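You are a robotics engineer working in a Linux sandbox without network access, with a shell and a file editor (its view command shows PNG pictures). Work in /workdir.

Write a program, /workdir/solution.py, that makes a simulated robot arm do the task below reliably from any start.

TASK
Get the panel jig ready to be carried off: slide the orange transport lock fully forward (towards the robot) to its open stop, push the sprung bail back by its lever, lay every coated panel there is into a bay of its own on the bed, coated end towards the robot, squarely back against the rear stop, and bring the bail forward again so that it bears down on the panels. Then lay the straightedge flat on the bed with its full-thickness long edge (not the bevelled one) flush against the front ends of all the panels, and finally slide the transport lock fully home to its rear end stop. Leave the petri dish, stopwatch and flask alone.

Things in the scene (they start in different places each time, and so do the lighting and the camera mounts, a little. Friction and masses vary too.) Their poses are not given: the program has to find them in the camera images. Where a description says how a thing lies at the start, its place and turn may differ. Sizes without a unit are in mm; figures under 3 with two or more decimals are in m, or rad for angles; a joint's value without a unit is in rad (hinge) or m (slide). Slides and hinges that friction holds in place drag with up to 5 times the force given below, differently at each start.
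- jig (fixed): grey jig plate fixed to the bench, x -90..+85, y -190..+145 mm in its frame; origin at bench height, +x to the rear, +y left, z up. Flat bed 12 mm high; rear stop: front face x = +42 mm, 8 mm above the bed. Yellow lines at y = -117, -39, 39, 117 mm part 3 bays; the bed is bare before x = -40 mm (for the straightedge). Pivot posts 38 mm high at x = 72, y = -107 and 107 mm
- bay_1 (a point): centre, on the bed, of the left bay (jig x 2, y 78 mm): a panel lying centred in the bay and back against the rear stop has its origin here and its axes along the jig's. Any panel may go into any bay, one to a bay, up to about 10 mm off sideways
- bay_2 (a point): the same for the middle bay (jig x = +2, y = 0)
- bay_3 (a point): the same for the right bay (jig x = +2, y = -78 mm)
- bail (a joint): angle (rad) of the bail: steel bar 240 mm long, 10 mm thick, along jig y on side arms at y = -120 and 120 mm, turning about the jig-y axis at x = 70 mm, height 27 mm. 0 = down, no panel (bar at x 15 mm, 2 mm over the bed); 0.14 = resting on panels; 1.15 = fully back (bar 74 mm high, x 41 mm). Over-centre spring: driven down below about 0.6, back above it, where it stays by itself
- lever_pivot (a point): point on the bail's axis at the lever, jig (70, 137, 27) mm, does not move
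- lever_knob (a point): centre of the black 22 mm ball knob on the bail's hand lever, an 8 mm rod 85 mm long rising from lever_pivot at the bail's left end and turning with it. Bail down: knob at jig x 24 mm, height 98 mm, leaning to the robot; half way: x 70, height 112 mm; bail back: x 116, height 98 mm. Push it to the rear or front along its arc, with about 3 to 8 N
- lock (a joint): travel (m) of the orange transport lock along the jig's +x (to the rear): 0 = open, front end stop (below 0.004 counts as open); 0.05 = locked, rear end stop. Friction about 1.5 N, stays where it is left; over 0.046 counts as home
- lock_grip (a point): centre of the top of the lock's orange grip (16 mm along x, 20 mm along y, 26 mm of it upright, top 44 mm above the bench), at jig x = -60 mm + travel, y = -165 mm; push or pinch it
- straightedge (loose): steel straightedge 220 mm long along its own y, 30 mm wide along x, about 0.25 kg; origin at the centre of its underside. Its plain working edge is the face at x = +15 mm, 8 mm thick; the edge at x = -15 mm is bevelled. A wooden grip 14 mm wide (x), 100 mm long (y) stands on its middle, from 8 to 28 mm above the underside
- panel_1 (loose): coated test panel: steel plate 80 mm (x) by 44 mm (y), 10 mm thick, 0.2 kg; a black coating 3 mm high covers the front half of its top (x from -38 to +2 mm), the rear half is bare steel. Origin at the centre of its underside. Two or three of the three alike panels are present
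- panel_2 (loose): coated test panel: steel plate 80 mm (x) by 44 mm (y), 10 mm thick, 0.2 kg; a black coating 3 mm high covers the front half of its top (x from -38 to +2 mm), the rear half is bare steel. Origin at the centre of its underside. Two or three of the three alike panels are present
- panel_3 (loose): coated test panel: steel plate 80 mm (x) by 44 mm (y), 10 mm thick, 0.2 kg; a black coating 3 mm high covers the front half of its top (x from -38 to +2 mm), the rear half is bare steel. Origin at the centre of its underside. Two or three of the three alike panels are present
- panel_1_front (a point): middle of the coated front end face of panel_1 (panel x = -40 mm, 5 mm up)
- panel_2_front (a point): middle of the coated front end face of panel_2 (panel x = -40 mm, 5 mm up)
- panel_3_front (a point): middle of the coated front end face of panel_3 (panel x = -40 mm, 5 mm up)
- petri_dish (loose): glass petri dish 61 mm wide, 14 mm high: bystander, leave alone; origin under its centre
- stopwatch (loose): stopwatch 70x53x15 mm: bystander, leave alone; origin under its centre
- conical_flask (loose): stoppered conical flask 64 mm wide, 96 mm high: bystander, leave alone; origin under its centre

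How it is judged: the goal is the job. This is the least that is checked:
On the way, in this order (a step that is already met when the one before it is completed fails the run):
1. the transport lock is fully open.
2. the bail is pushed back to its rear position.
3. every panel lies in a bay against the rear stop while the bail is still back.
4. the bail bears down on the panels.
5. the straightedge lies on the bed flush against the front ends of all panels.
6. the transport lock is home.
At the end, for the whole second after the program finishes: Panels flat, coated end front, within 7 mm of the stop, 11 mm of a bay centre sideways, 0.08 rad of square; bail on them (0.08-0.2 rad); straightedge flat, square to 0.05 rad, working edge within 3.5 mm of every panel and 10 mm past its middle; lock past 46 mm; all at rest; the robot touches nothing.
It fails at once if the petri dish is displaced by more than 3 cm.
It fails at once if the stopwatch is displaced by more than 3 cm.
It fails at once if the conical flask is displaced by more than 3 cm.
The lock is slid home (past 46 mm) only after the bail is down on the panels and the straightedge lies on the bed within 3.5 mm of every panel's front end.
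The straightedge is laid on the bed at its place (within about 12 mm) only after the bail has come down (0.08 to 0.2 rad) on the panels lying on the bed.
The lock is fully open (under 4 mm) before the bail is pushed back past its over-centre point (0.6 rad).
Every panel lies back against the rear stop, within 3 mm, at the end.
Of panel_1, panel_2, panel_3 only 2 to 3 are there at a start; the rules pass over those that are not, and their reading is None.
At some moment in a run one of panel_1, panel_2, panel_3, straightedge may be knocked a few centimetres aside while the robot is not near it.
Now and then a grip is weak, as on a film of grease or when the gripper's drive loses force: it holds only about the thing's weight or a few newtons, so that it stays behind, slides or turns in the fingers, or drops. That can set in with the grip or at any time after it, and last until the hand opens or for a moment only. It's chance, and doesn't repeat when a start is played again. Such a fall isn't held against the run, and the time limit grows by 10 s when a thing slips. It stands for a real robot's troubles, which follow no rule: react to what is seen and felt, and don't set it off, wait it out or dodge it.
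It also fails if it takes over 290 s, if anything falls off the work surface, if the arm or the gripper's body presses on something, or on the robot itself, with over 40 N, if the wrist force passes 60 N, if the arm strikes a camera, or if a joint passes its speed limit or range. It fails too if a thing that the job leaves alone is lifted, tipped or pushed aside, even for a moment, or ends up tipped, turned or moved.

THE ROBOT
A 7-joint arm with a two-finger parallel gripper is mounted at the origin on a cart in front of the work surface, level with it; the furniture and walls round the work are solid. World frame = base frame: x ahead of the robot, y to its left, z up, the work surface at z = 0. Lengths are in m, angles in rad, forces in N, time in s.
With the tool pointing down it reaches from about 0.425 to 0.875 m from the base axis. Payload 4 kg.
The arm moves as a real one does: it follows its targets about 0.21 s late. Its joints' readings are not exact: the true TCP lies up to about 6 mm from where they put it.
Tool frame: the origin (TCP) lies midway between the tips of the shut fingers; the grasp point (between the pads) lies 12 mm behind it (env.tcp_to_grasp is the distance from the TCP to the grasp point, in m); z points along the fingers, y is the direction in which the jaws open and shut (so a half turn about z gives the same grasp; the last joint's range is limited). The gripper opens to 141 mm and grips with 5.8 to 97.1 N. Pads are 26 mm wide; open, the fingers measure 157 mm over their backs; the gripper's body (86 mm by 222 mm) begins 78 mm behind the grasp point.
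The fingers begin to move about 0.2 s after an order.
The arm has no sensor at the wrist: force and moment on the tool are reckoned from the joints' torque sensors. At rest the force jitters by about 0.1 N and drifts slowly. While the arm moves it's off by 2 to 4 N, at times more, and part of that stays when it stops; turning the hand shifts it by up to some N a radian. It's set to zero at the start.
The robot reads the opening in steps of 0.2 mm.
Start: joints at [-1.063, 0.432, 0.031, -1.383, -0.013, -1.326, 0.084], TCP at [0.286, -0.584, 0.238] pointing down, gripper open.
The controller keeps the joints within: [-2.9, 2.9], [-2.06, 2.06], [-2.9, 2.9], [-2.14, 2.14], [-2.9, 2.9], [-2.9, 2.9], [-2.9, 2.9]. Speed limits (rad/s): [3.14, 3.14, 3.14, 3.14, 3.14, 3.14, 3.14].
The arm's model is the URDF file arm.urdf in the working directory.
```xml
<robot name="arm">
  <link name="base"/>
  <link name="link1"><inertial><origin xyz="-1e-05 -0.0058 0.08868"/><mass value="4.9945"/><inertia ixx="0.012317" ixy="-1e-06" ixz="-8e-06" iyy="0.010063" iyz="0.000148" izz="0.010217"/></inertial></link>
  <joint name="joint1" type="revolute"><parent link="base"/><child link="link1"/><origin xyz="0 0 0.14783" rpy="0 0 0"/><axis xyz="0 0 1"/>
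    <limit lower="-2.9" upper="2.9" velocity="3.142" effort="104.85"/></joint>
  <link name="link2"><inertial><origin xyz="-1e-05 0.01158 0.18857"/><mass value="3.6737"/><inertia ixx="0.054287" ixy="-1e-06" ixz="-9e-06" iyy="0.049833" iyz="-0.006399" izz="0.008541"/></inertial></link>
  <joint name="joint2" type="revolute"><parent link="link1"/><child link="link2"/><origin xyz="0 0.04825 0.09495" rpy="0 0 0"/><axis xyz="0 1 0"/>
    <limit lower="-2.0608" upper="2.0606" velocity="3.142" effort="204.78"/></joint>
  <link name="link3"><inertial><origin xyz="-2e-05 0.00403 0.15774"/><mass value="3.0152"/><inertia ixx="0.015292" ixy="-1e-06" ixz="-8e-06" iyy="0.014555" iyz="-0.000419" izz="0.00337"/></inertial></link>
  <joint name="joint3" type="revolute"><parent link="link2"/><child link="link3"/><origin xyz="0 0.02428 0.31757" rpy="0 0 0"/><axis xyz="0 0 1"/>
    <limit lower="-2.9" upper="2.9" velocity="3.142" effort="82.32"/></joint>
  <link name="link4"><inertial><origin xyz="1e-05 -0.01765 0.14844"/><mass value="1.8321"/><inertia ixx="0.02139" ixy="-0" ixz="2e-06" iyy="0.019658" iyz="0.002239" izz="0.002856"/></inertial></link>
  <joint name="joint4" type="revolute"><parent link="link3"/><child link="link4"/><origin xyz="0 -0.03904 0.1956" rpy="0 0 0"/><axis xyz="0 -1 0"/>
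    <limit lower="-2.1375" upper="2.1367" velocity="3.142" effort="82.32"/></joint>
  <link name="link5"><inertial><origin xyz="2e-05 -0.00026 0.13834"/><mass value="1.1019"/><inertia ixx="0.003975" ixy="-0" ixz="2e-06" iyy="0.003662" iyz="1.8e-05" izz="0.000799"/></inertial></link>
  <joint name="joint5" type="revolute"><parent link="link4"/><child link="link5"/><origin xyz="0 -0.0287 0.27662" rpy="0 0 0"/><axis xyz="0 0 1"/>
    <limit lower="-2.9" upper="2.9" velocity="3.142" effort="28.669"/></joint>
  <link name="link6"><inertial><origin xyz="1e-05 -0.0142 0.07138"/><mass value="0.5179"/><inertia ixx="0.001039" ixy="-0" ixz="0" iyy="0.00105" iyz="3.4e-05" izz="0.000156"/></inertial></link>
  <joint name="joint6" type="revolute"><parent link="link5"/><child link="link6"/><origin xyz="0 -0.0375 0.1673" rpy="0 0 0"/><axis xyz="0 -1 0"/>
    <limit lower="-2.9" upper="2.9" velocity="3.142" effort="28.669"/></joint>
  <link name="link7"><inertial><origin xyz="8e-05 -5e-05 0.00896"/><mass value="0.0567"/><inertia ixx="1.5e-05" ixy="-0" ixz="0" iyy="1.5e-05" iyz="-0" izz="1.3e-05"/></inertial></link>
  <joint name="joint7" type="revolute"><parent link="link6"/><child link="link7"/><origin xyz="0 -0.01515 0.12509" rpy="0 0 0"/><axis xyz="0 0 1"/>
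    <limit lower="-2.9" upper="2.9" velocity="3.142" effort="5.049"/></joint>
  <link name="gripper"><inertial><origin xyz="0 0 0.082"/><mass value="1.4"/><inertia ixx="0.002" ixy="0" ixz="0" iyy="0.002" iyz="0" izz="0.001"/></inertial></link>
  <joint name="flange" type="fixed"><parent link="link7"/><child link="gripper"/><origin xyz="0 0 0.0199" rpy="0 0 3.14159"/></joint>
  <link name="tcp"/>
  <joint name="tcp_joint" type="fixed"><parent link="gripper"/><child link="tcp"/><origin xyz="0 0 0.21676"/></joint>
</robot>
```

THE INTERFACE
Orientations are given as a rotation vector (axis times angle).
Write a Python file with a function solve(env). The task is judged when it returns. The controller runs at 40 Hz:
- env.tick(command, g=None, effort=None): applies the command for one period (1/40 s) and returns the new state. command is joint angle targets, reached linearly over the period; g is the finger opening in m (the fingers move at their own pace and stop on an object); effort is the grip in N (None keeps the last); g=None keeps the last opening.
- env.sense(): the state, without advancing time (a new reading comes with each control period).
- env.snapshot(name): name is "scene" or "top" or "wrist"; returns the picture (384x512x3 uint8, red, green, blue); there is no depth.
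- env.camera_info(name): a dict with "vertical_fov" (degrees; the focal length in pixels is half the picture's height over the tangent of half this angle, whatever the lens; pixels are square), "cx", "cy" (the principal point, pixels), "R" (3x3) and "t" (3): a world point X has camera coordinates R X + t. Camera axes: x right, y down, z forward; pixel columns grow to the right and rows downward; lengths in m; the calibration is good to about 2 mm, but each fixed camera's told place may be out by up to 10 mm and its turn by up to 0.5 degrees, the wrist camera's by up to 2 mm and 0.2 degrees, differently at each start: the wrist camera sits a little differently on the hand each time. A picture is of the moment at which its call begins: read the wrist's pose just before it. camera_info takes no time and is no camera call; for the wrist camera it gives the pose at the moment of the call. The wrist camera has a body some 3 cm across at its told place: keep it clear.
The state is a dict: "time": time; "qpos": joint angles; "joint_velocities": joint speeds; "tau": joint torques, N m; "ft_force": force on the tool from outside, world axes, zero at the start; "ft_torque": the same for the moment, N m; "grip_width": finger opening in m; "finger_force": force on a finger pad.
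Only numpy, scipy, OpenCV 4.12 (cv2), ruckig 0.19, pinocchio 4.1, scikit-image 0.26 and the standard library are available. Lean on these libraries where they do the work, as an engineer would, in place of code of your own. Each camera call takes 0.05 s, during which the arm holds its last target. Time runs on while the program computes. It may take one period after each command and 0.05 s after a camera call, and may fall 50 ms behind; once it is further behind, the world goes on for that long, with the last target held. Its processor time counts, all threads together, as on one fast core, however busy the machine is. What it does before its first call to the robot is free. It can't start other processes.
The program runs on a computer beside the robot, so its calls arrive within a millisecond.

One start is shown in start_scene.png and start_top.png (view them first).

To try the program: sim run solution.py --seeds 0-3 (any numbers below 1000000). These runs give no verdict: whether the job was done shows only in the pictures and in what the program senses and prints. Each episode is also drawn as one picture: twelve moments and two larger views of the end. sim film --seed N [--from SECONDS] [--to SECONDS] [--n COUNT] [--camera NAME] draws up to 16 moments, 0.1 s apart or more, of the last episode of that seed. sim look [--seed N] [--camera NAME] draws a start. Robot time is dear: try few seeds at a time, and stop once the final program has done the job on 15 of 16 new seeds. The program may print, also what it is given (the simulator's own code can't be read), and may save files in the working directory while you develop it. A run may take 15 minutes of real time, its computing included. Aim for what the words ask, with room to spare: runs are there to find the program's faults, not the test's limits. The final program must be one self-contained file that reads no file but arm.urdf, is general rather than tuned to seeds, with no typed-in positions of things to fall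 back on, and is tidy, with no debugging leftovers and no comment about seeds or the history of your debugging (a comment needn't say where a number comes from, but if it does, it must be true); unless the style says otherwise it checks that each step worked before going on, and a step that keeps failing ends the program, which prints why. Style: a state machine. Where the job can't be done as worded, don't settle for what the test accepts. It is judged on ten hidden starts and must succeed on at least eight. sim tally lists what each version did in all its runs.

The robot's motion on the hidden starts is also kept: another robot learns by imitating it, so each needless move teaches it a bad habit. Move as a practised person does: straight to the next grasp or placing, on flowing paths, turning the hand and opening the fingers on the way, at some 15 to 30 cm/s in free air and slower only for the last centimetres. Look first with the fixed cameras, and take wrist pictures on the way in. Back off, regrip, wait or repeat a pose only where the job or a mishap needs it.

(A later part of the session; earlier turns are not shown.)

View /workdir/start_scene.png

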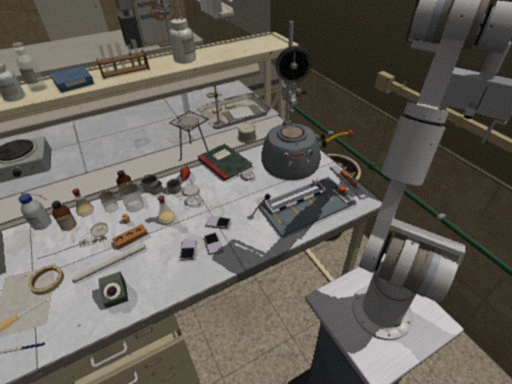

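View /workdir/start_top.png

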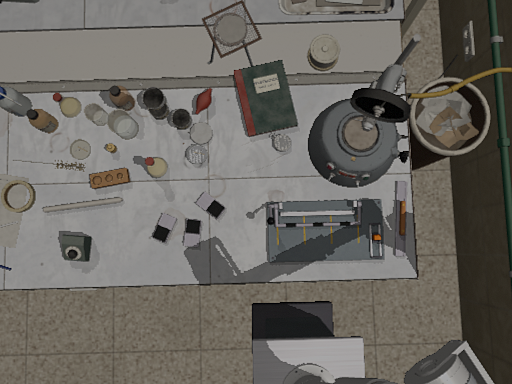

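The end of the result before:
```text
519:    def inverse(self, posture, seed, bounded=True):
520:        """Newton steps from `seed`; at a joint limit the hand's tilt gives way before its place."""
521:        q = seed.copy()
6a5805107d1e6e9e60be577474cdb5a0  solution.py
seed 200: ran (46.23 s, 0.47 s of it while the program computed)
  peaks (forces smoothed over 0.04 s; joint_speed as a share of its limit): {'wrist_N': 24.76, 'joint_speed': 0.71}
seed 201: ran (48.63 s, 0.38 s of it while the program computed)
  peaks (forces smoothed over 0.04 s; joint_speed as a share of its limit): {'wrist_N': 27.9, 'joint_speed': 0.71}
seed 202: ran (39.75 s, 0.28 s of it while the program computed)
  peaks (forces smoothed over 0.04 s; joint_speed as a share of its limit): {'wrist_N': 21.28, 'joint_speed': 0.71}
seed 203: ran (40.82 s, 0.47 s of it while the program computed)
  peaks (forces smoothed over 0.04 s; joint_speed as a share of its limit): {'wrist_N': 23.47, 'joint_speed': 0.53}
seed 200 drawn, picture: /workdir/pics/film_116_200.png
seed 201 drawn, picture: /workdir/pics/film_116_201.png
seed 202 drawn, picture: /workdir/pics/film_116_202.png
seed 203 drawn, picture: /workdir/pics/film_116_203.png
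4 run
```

```bash
cd /workdir && cat > dev/endpics.py <<'E'
import sys,glob,cv2,numpy as np
rows=[]
for s in sys.argv[1:]:
    im=cv2.imread(sorted(glob.glob(f'/workdir/pics/film_*_{s}.png'))[-1]); e=im[675:]
    w=e[:340,:480]; t=cv2.resize(e[110:340,600+160:600+500],None,fx=340/230,fy=340/230,interpolation=cv2.INTER_CUBIC)
    r=np.hstack([w,t]); cv2.putText(r,s,(5,35),0,.8,(0,0,255),2); rows.append(r)
cv2.imwrite('/workdir/m.png',np.vstack([np.hstack(rows[i:i+2]) for i in range(0,len(rows),2)]))
E
python dev/endpics.py 200 201 202 203; sim run solution.py --seeds 204-207
```

View /workdir/m.png

```text
seed 204: ran (54.33 s, 0.23 s of it while the program computed)
  peaks (forces smoothed over 0.04 s; joint_speed as a share of its limit): {'wrist_N': 23.36, 'joint_speed': 0.69}
seed 205: ran (57.51 s, 0.18 s of it while the program computed)
  peaks (forces smoothed over 0.04 s; joint_speed as a share of its limit): {'wrist_N': 22.96, 'joint_speed': 0.71}
seed 206: ran (50.96 s, 0.28 s of it while the program computed)
  peaks (forces smoothed over 0.04 s; joint_speed as a share of its limit): {'wrist_N': 24.7, 'joint_speed': 0.71}
  printed:
    12.1 s, LAY_PANEL: the load slipped out of the fingers.
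seed 207: ran (38.72 s, 0.39 s of it while the program computed)
  peaks (forces smoothed over 0.04 s; joint_speed as a share of its limit): {'wrist_N': 25.42, 'joint_speed': 0.71}
seed 204 drawn, picture: /workdir/pics/film_120_204.png
seed 205 drawn, picture: /workdir/pics/film_120_205.png
seed 206 drawn, picture: /workdir/pics/film_120_206.png
seed 207 drawn, picture: /workdir/pics/film_120_207.png
4 run
```

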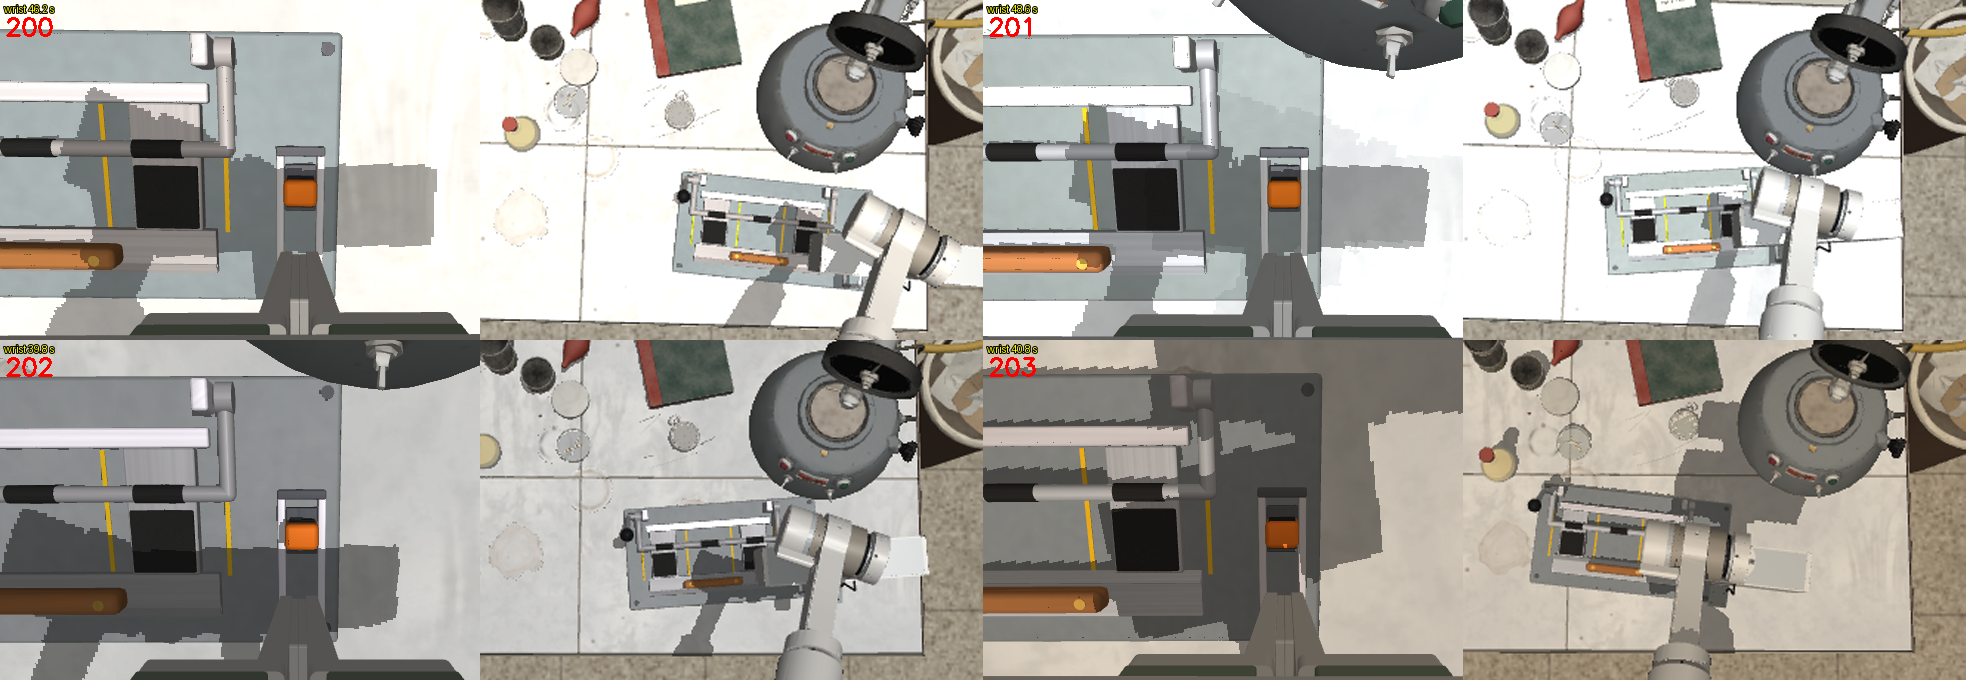

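```bash
cd /workdir && sed -i 's|t=cv2.resize(e\[110:340,600+160:600+500\],None,fx=340/230,fy=340/230|t=cv2.resize(e[120:350,600:600+470],None,fx=300/230,fy=300/230|; s|w=e\[:340,:480\]|w=e[:300,:380]|' dev/endpics.py && python dev/endpics.py 200 201 202 203 204 205 206 207
```

View /workdir/m.png

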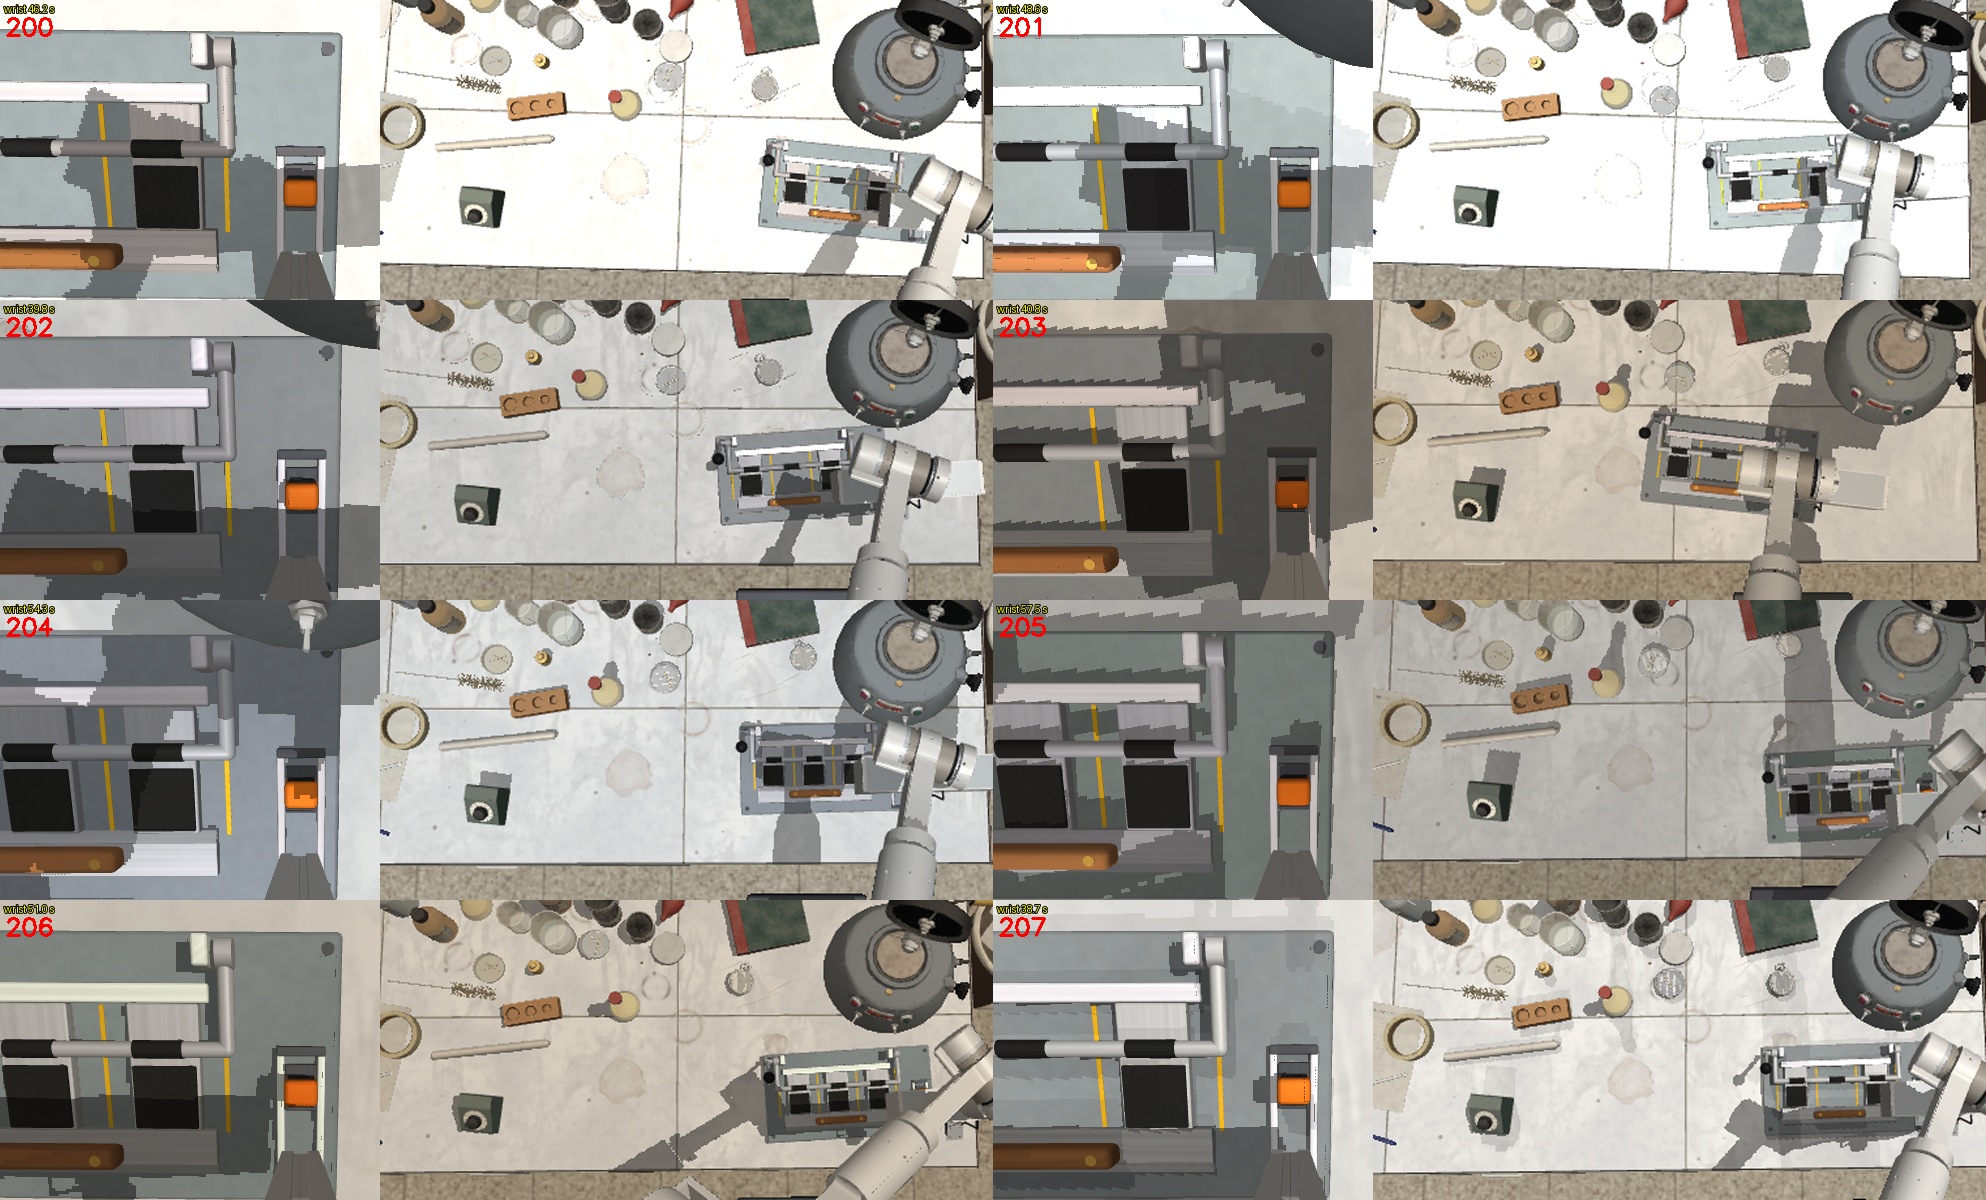

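```bash
cd /workdir && for s in 200 201 204 205; do sim film --seed $s --from 8 --to 40 --n 16 --camera top; done
```

```text
picture: /workdir/pics/part_0_200.png
picture: /workdir/pics/part_1_201.png
picture: /workdir/pics/part_2_204.png
picture: /workdir/pics/part_3_205.png
```

View /workdir/pics/part_0_200.png

View /workdir/pics/part_1_201.png

View /workdir/pics/part_2_204.png

View /workdir/pics/part_3_205.png

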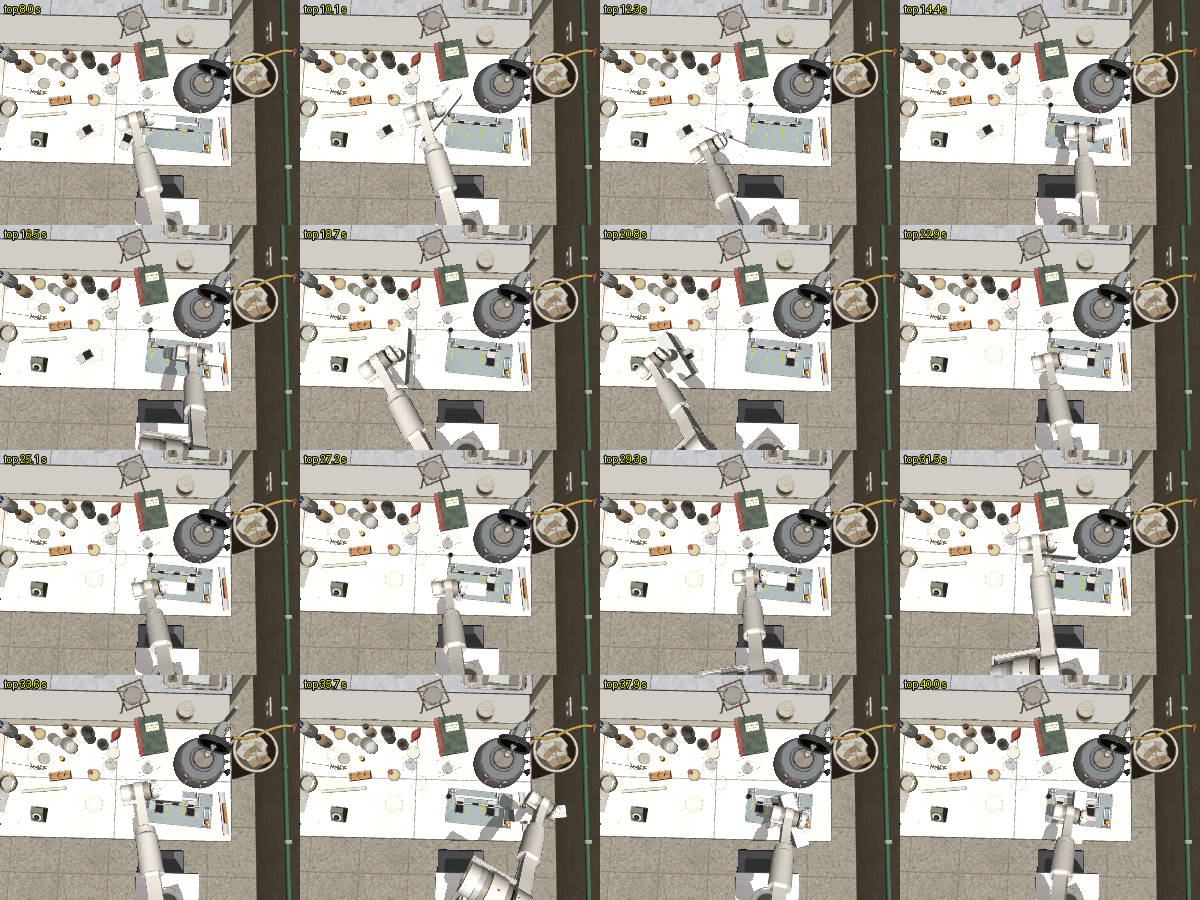

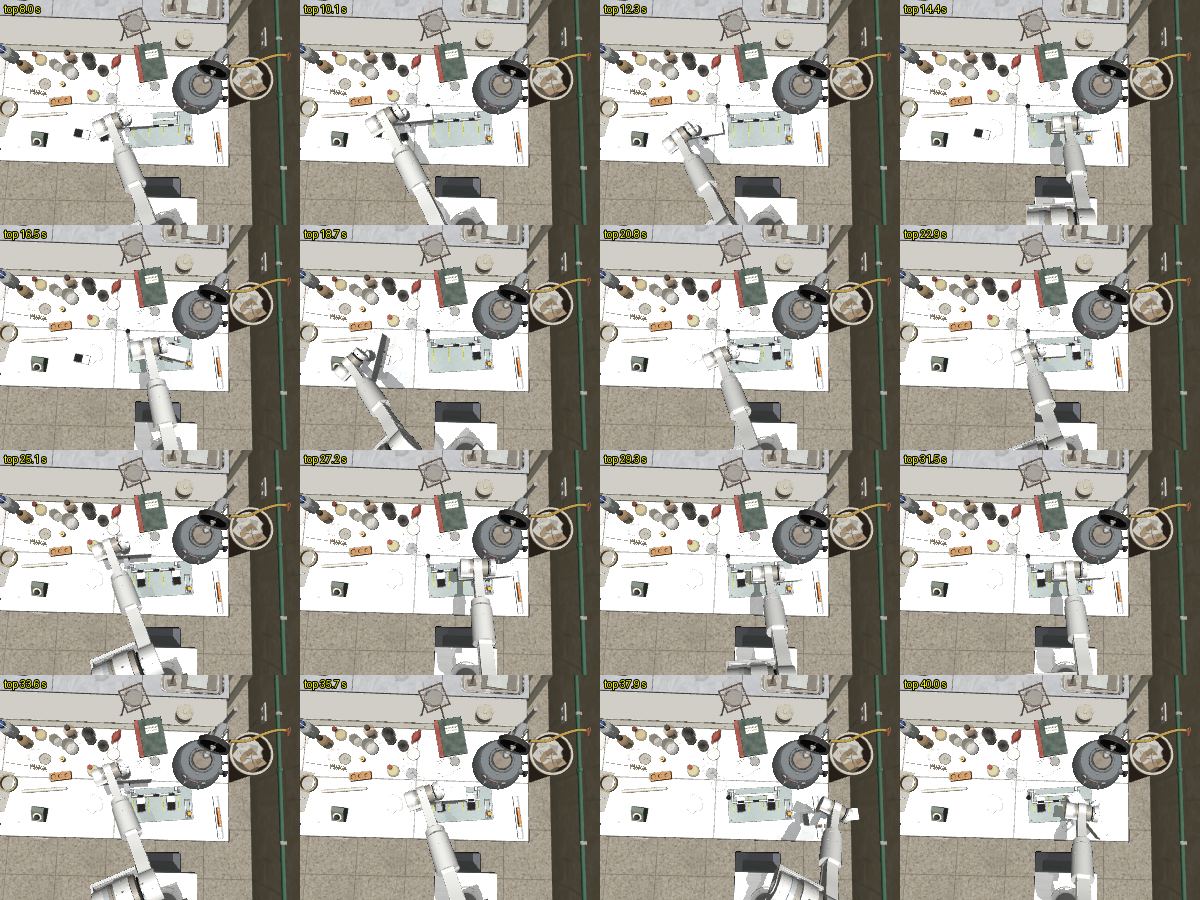

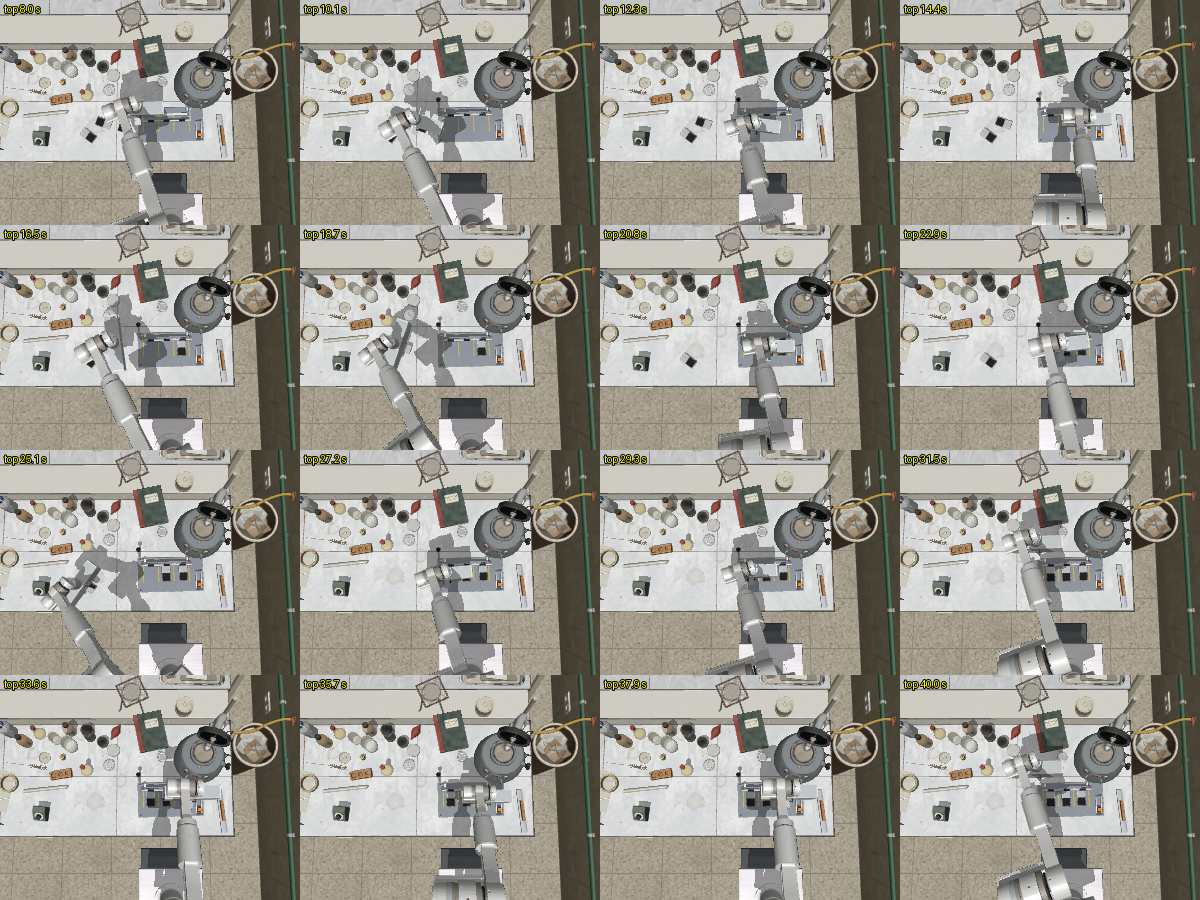

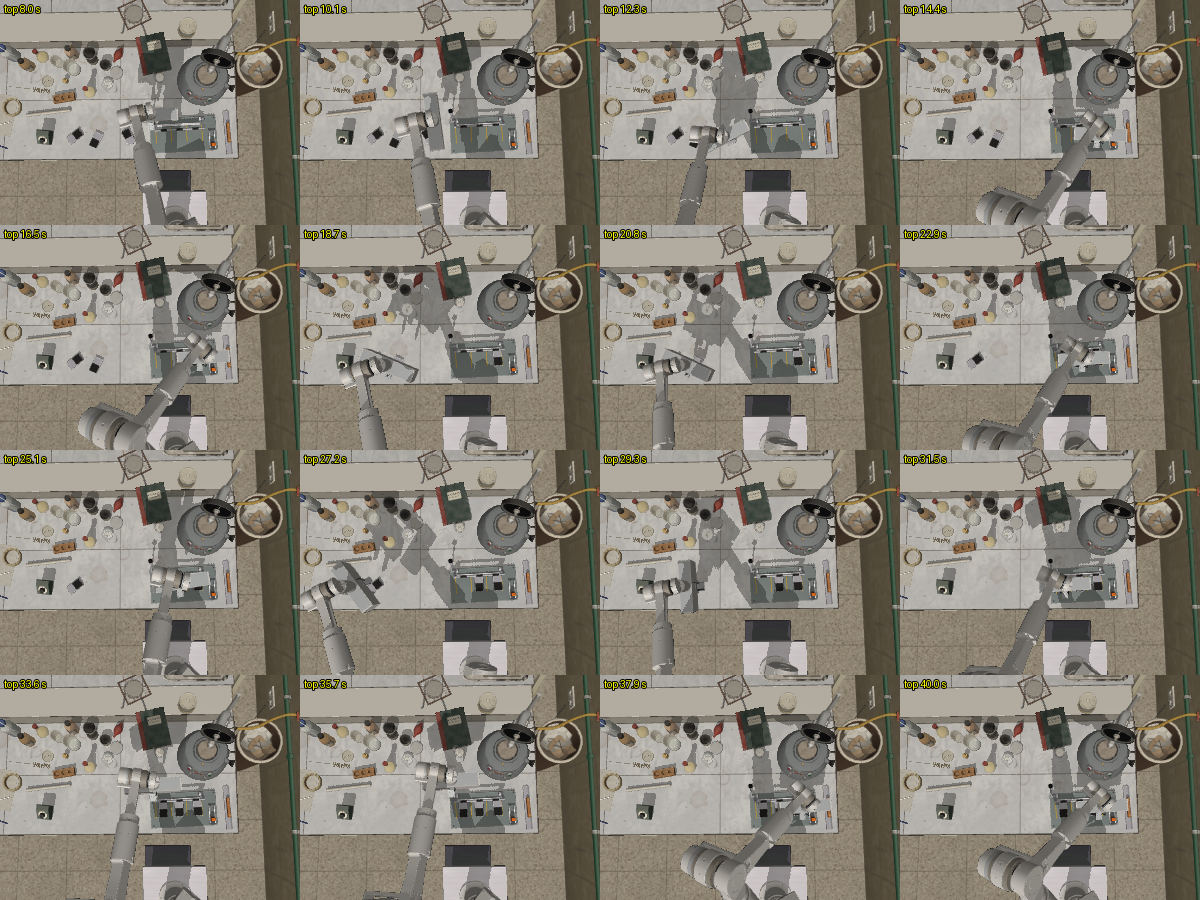

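```bash
cd /workdir && sim film --seed 201 --from 19 --to 26 --n 4 --camera top; sim film --seed 204 --from 25 --to 32.5 --n 4 --camera top; sim film --seed 205 --from 28 --to 36 --n 4 --camera top;  sim film --seed 201 --from 26.5 --to 28 --n 4 --camera wrist; sim film --seed 204 --from 33 --to 34.5 --n 4 --camera wrist; sim film --seed 205 --from 36.5 --to 38 --n 4 --camera wrist; sim film --seed 200 --from 19.5 --to 27 --n 16 --camera wrist; python - <<'E'
import cv2,glob,numpy as np
fs=sorted(glob.glob('/workdir/pics/part_*'),key=lambda f:int(f.split('_')[1]))[-7:]
ims=[cv2.imread(f) for f in fs]; print(fs,[i.shape for i in ims])
cv2.imwrite('/workdir/m.png',np.vstack([cv2.resize(i,(1800,i.shape[0]*1800//i.shape[1]),interpolation=cv2.INTER_CUBIC) for i in ims[:6]])); cv2.imwrite('/workdir/m1.png',ims[6])
E
```

View /workdir/m.png

View /workdir/m1.png

```text
picture: /workdir/pics/part_4_201.png
picture: /workdir/pics/part_5_204.png
picture: /workdir/pics/part_6_205.png
picture: /workdir/pics/part_7_201.png
picture: /workdir/pics/part_8_204.png
picture: /workdir/pics/part_9_205.png
picture: /workdir/pics/part_10_200.png
['/workdir/pics/part_4_201.png', '/workdir/pics/part_5_204.png', '/workdir/pics/part_6_205.png', '/workdir/pics/part_7_201.png', '/workdir/pics/part_8_204.png', '/workdir/pics/part_9_205.png', '/workdir/pics/part_10_200.png'] [(900, 1200, 3), (900, 1200, 3), (900, 1200, 3), (900, 1200, 3), (900, 1200, 3), (900, 1200, 3), (900, 1200, 3)]
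```

```text
read_image /workdir/m.png failed: ret.returncode=1, ret.stderr=b'convert: the picture is 1800x8100 pixels; each side may be at most 4096\n'
```

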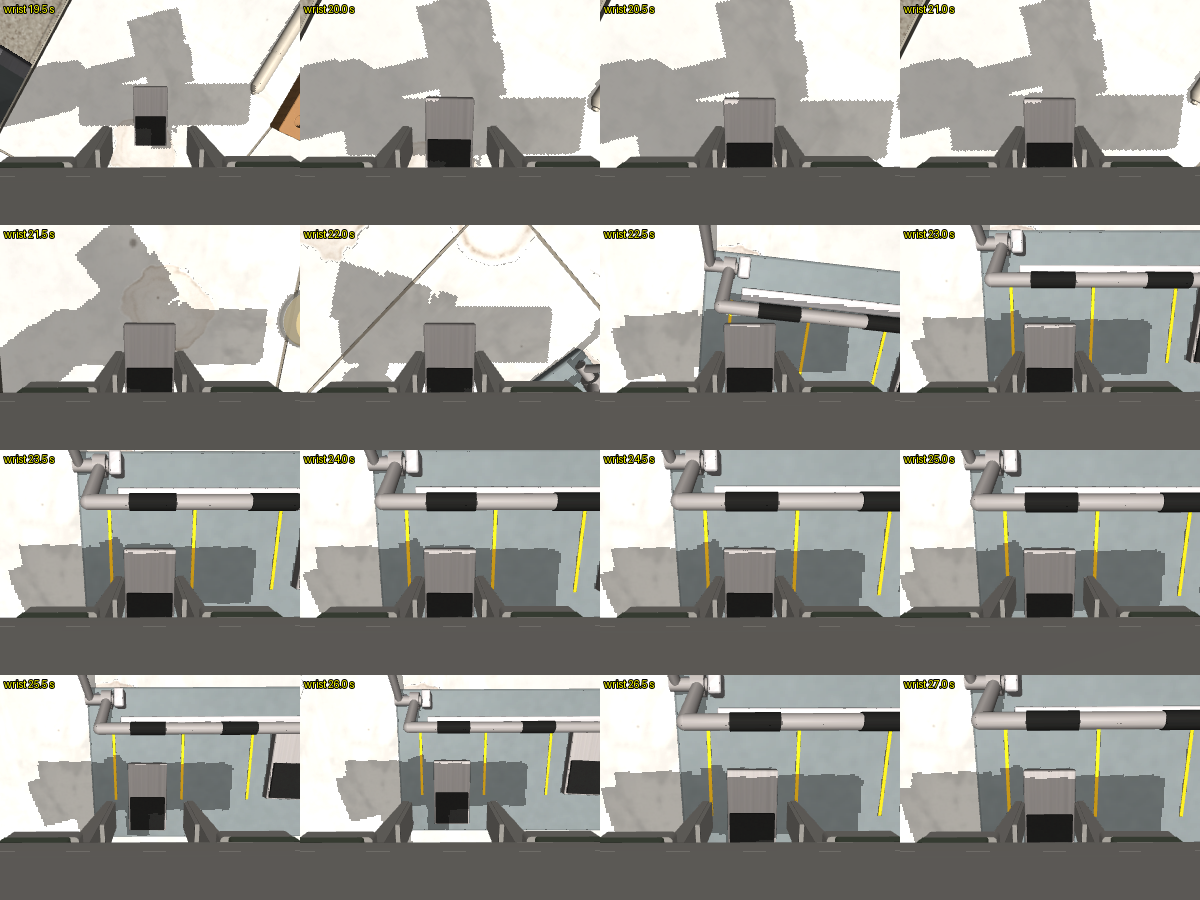

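```bash
cd /workdir && python - <<'E'
import cv2,numpy as np
rows=[]
for a,b in(('4_201','7_201'),('5_204','8_204'),('6_205','9_205')):
    t=cv2.imread(f'pics/part_{a}.png'); w=cv2.imread(f'pics/part_{b}.png')
    c=[cv2.resize(t[y+190:y+330,x+270:x+470],(400,280),interpolation=cv2.INTER_CUBIC) for y in(0,450) for x in(0,600)]
    d=[cv2.resize(w[y:y+340,x:x+600],(400,227)) for y in(0,450) for x in(0,600)]
    rows+= [np.hstack(c),np.hstack(d)]
cv2.imwrite('m.png',np.vstack(rows))
E
```

View /workdir/m.png

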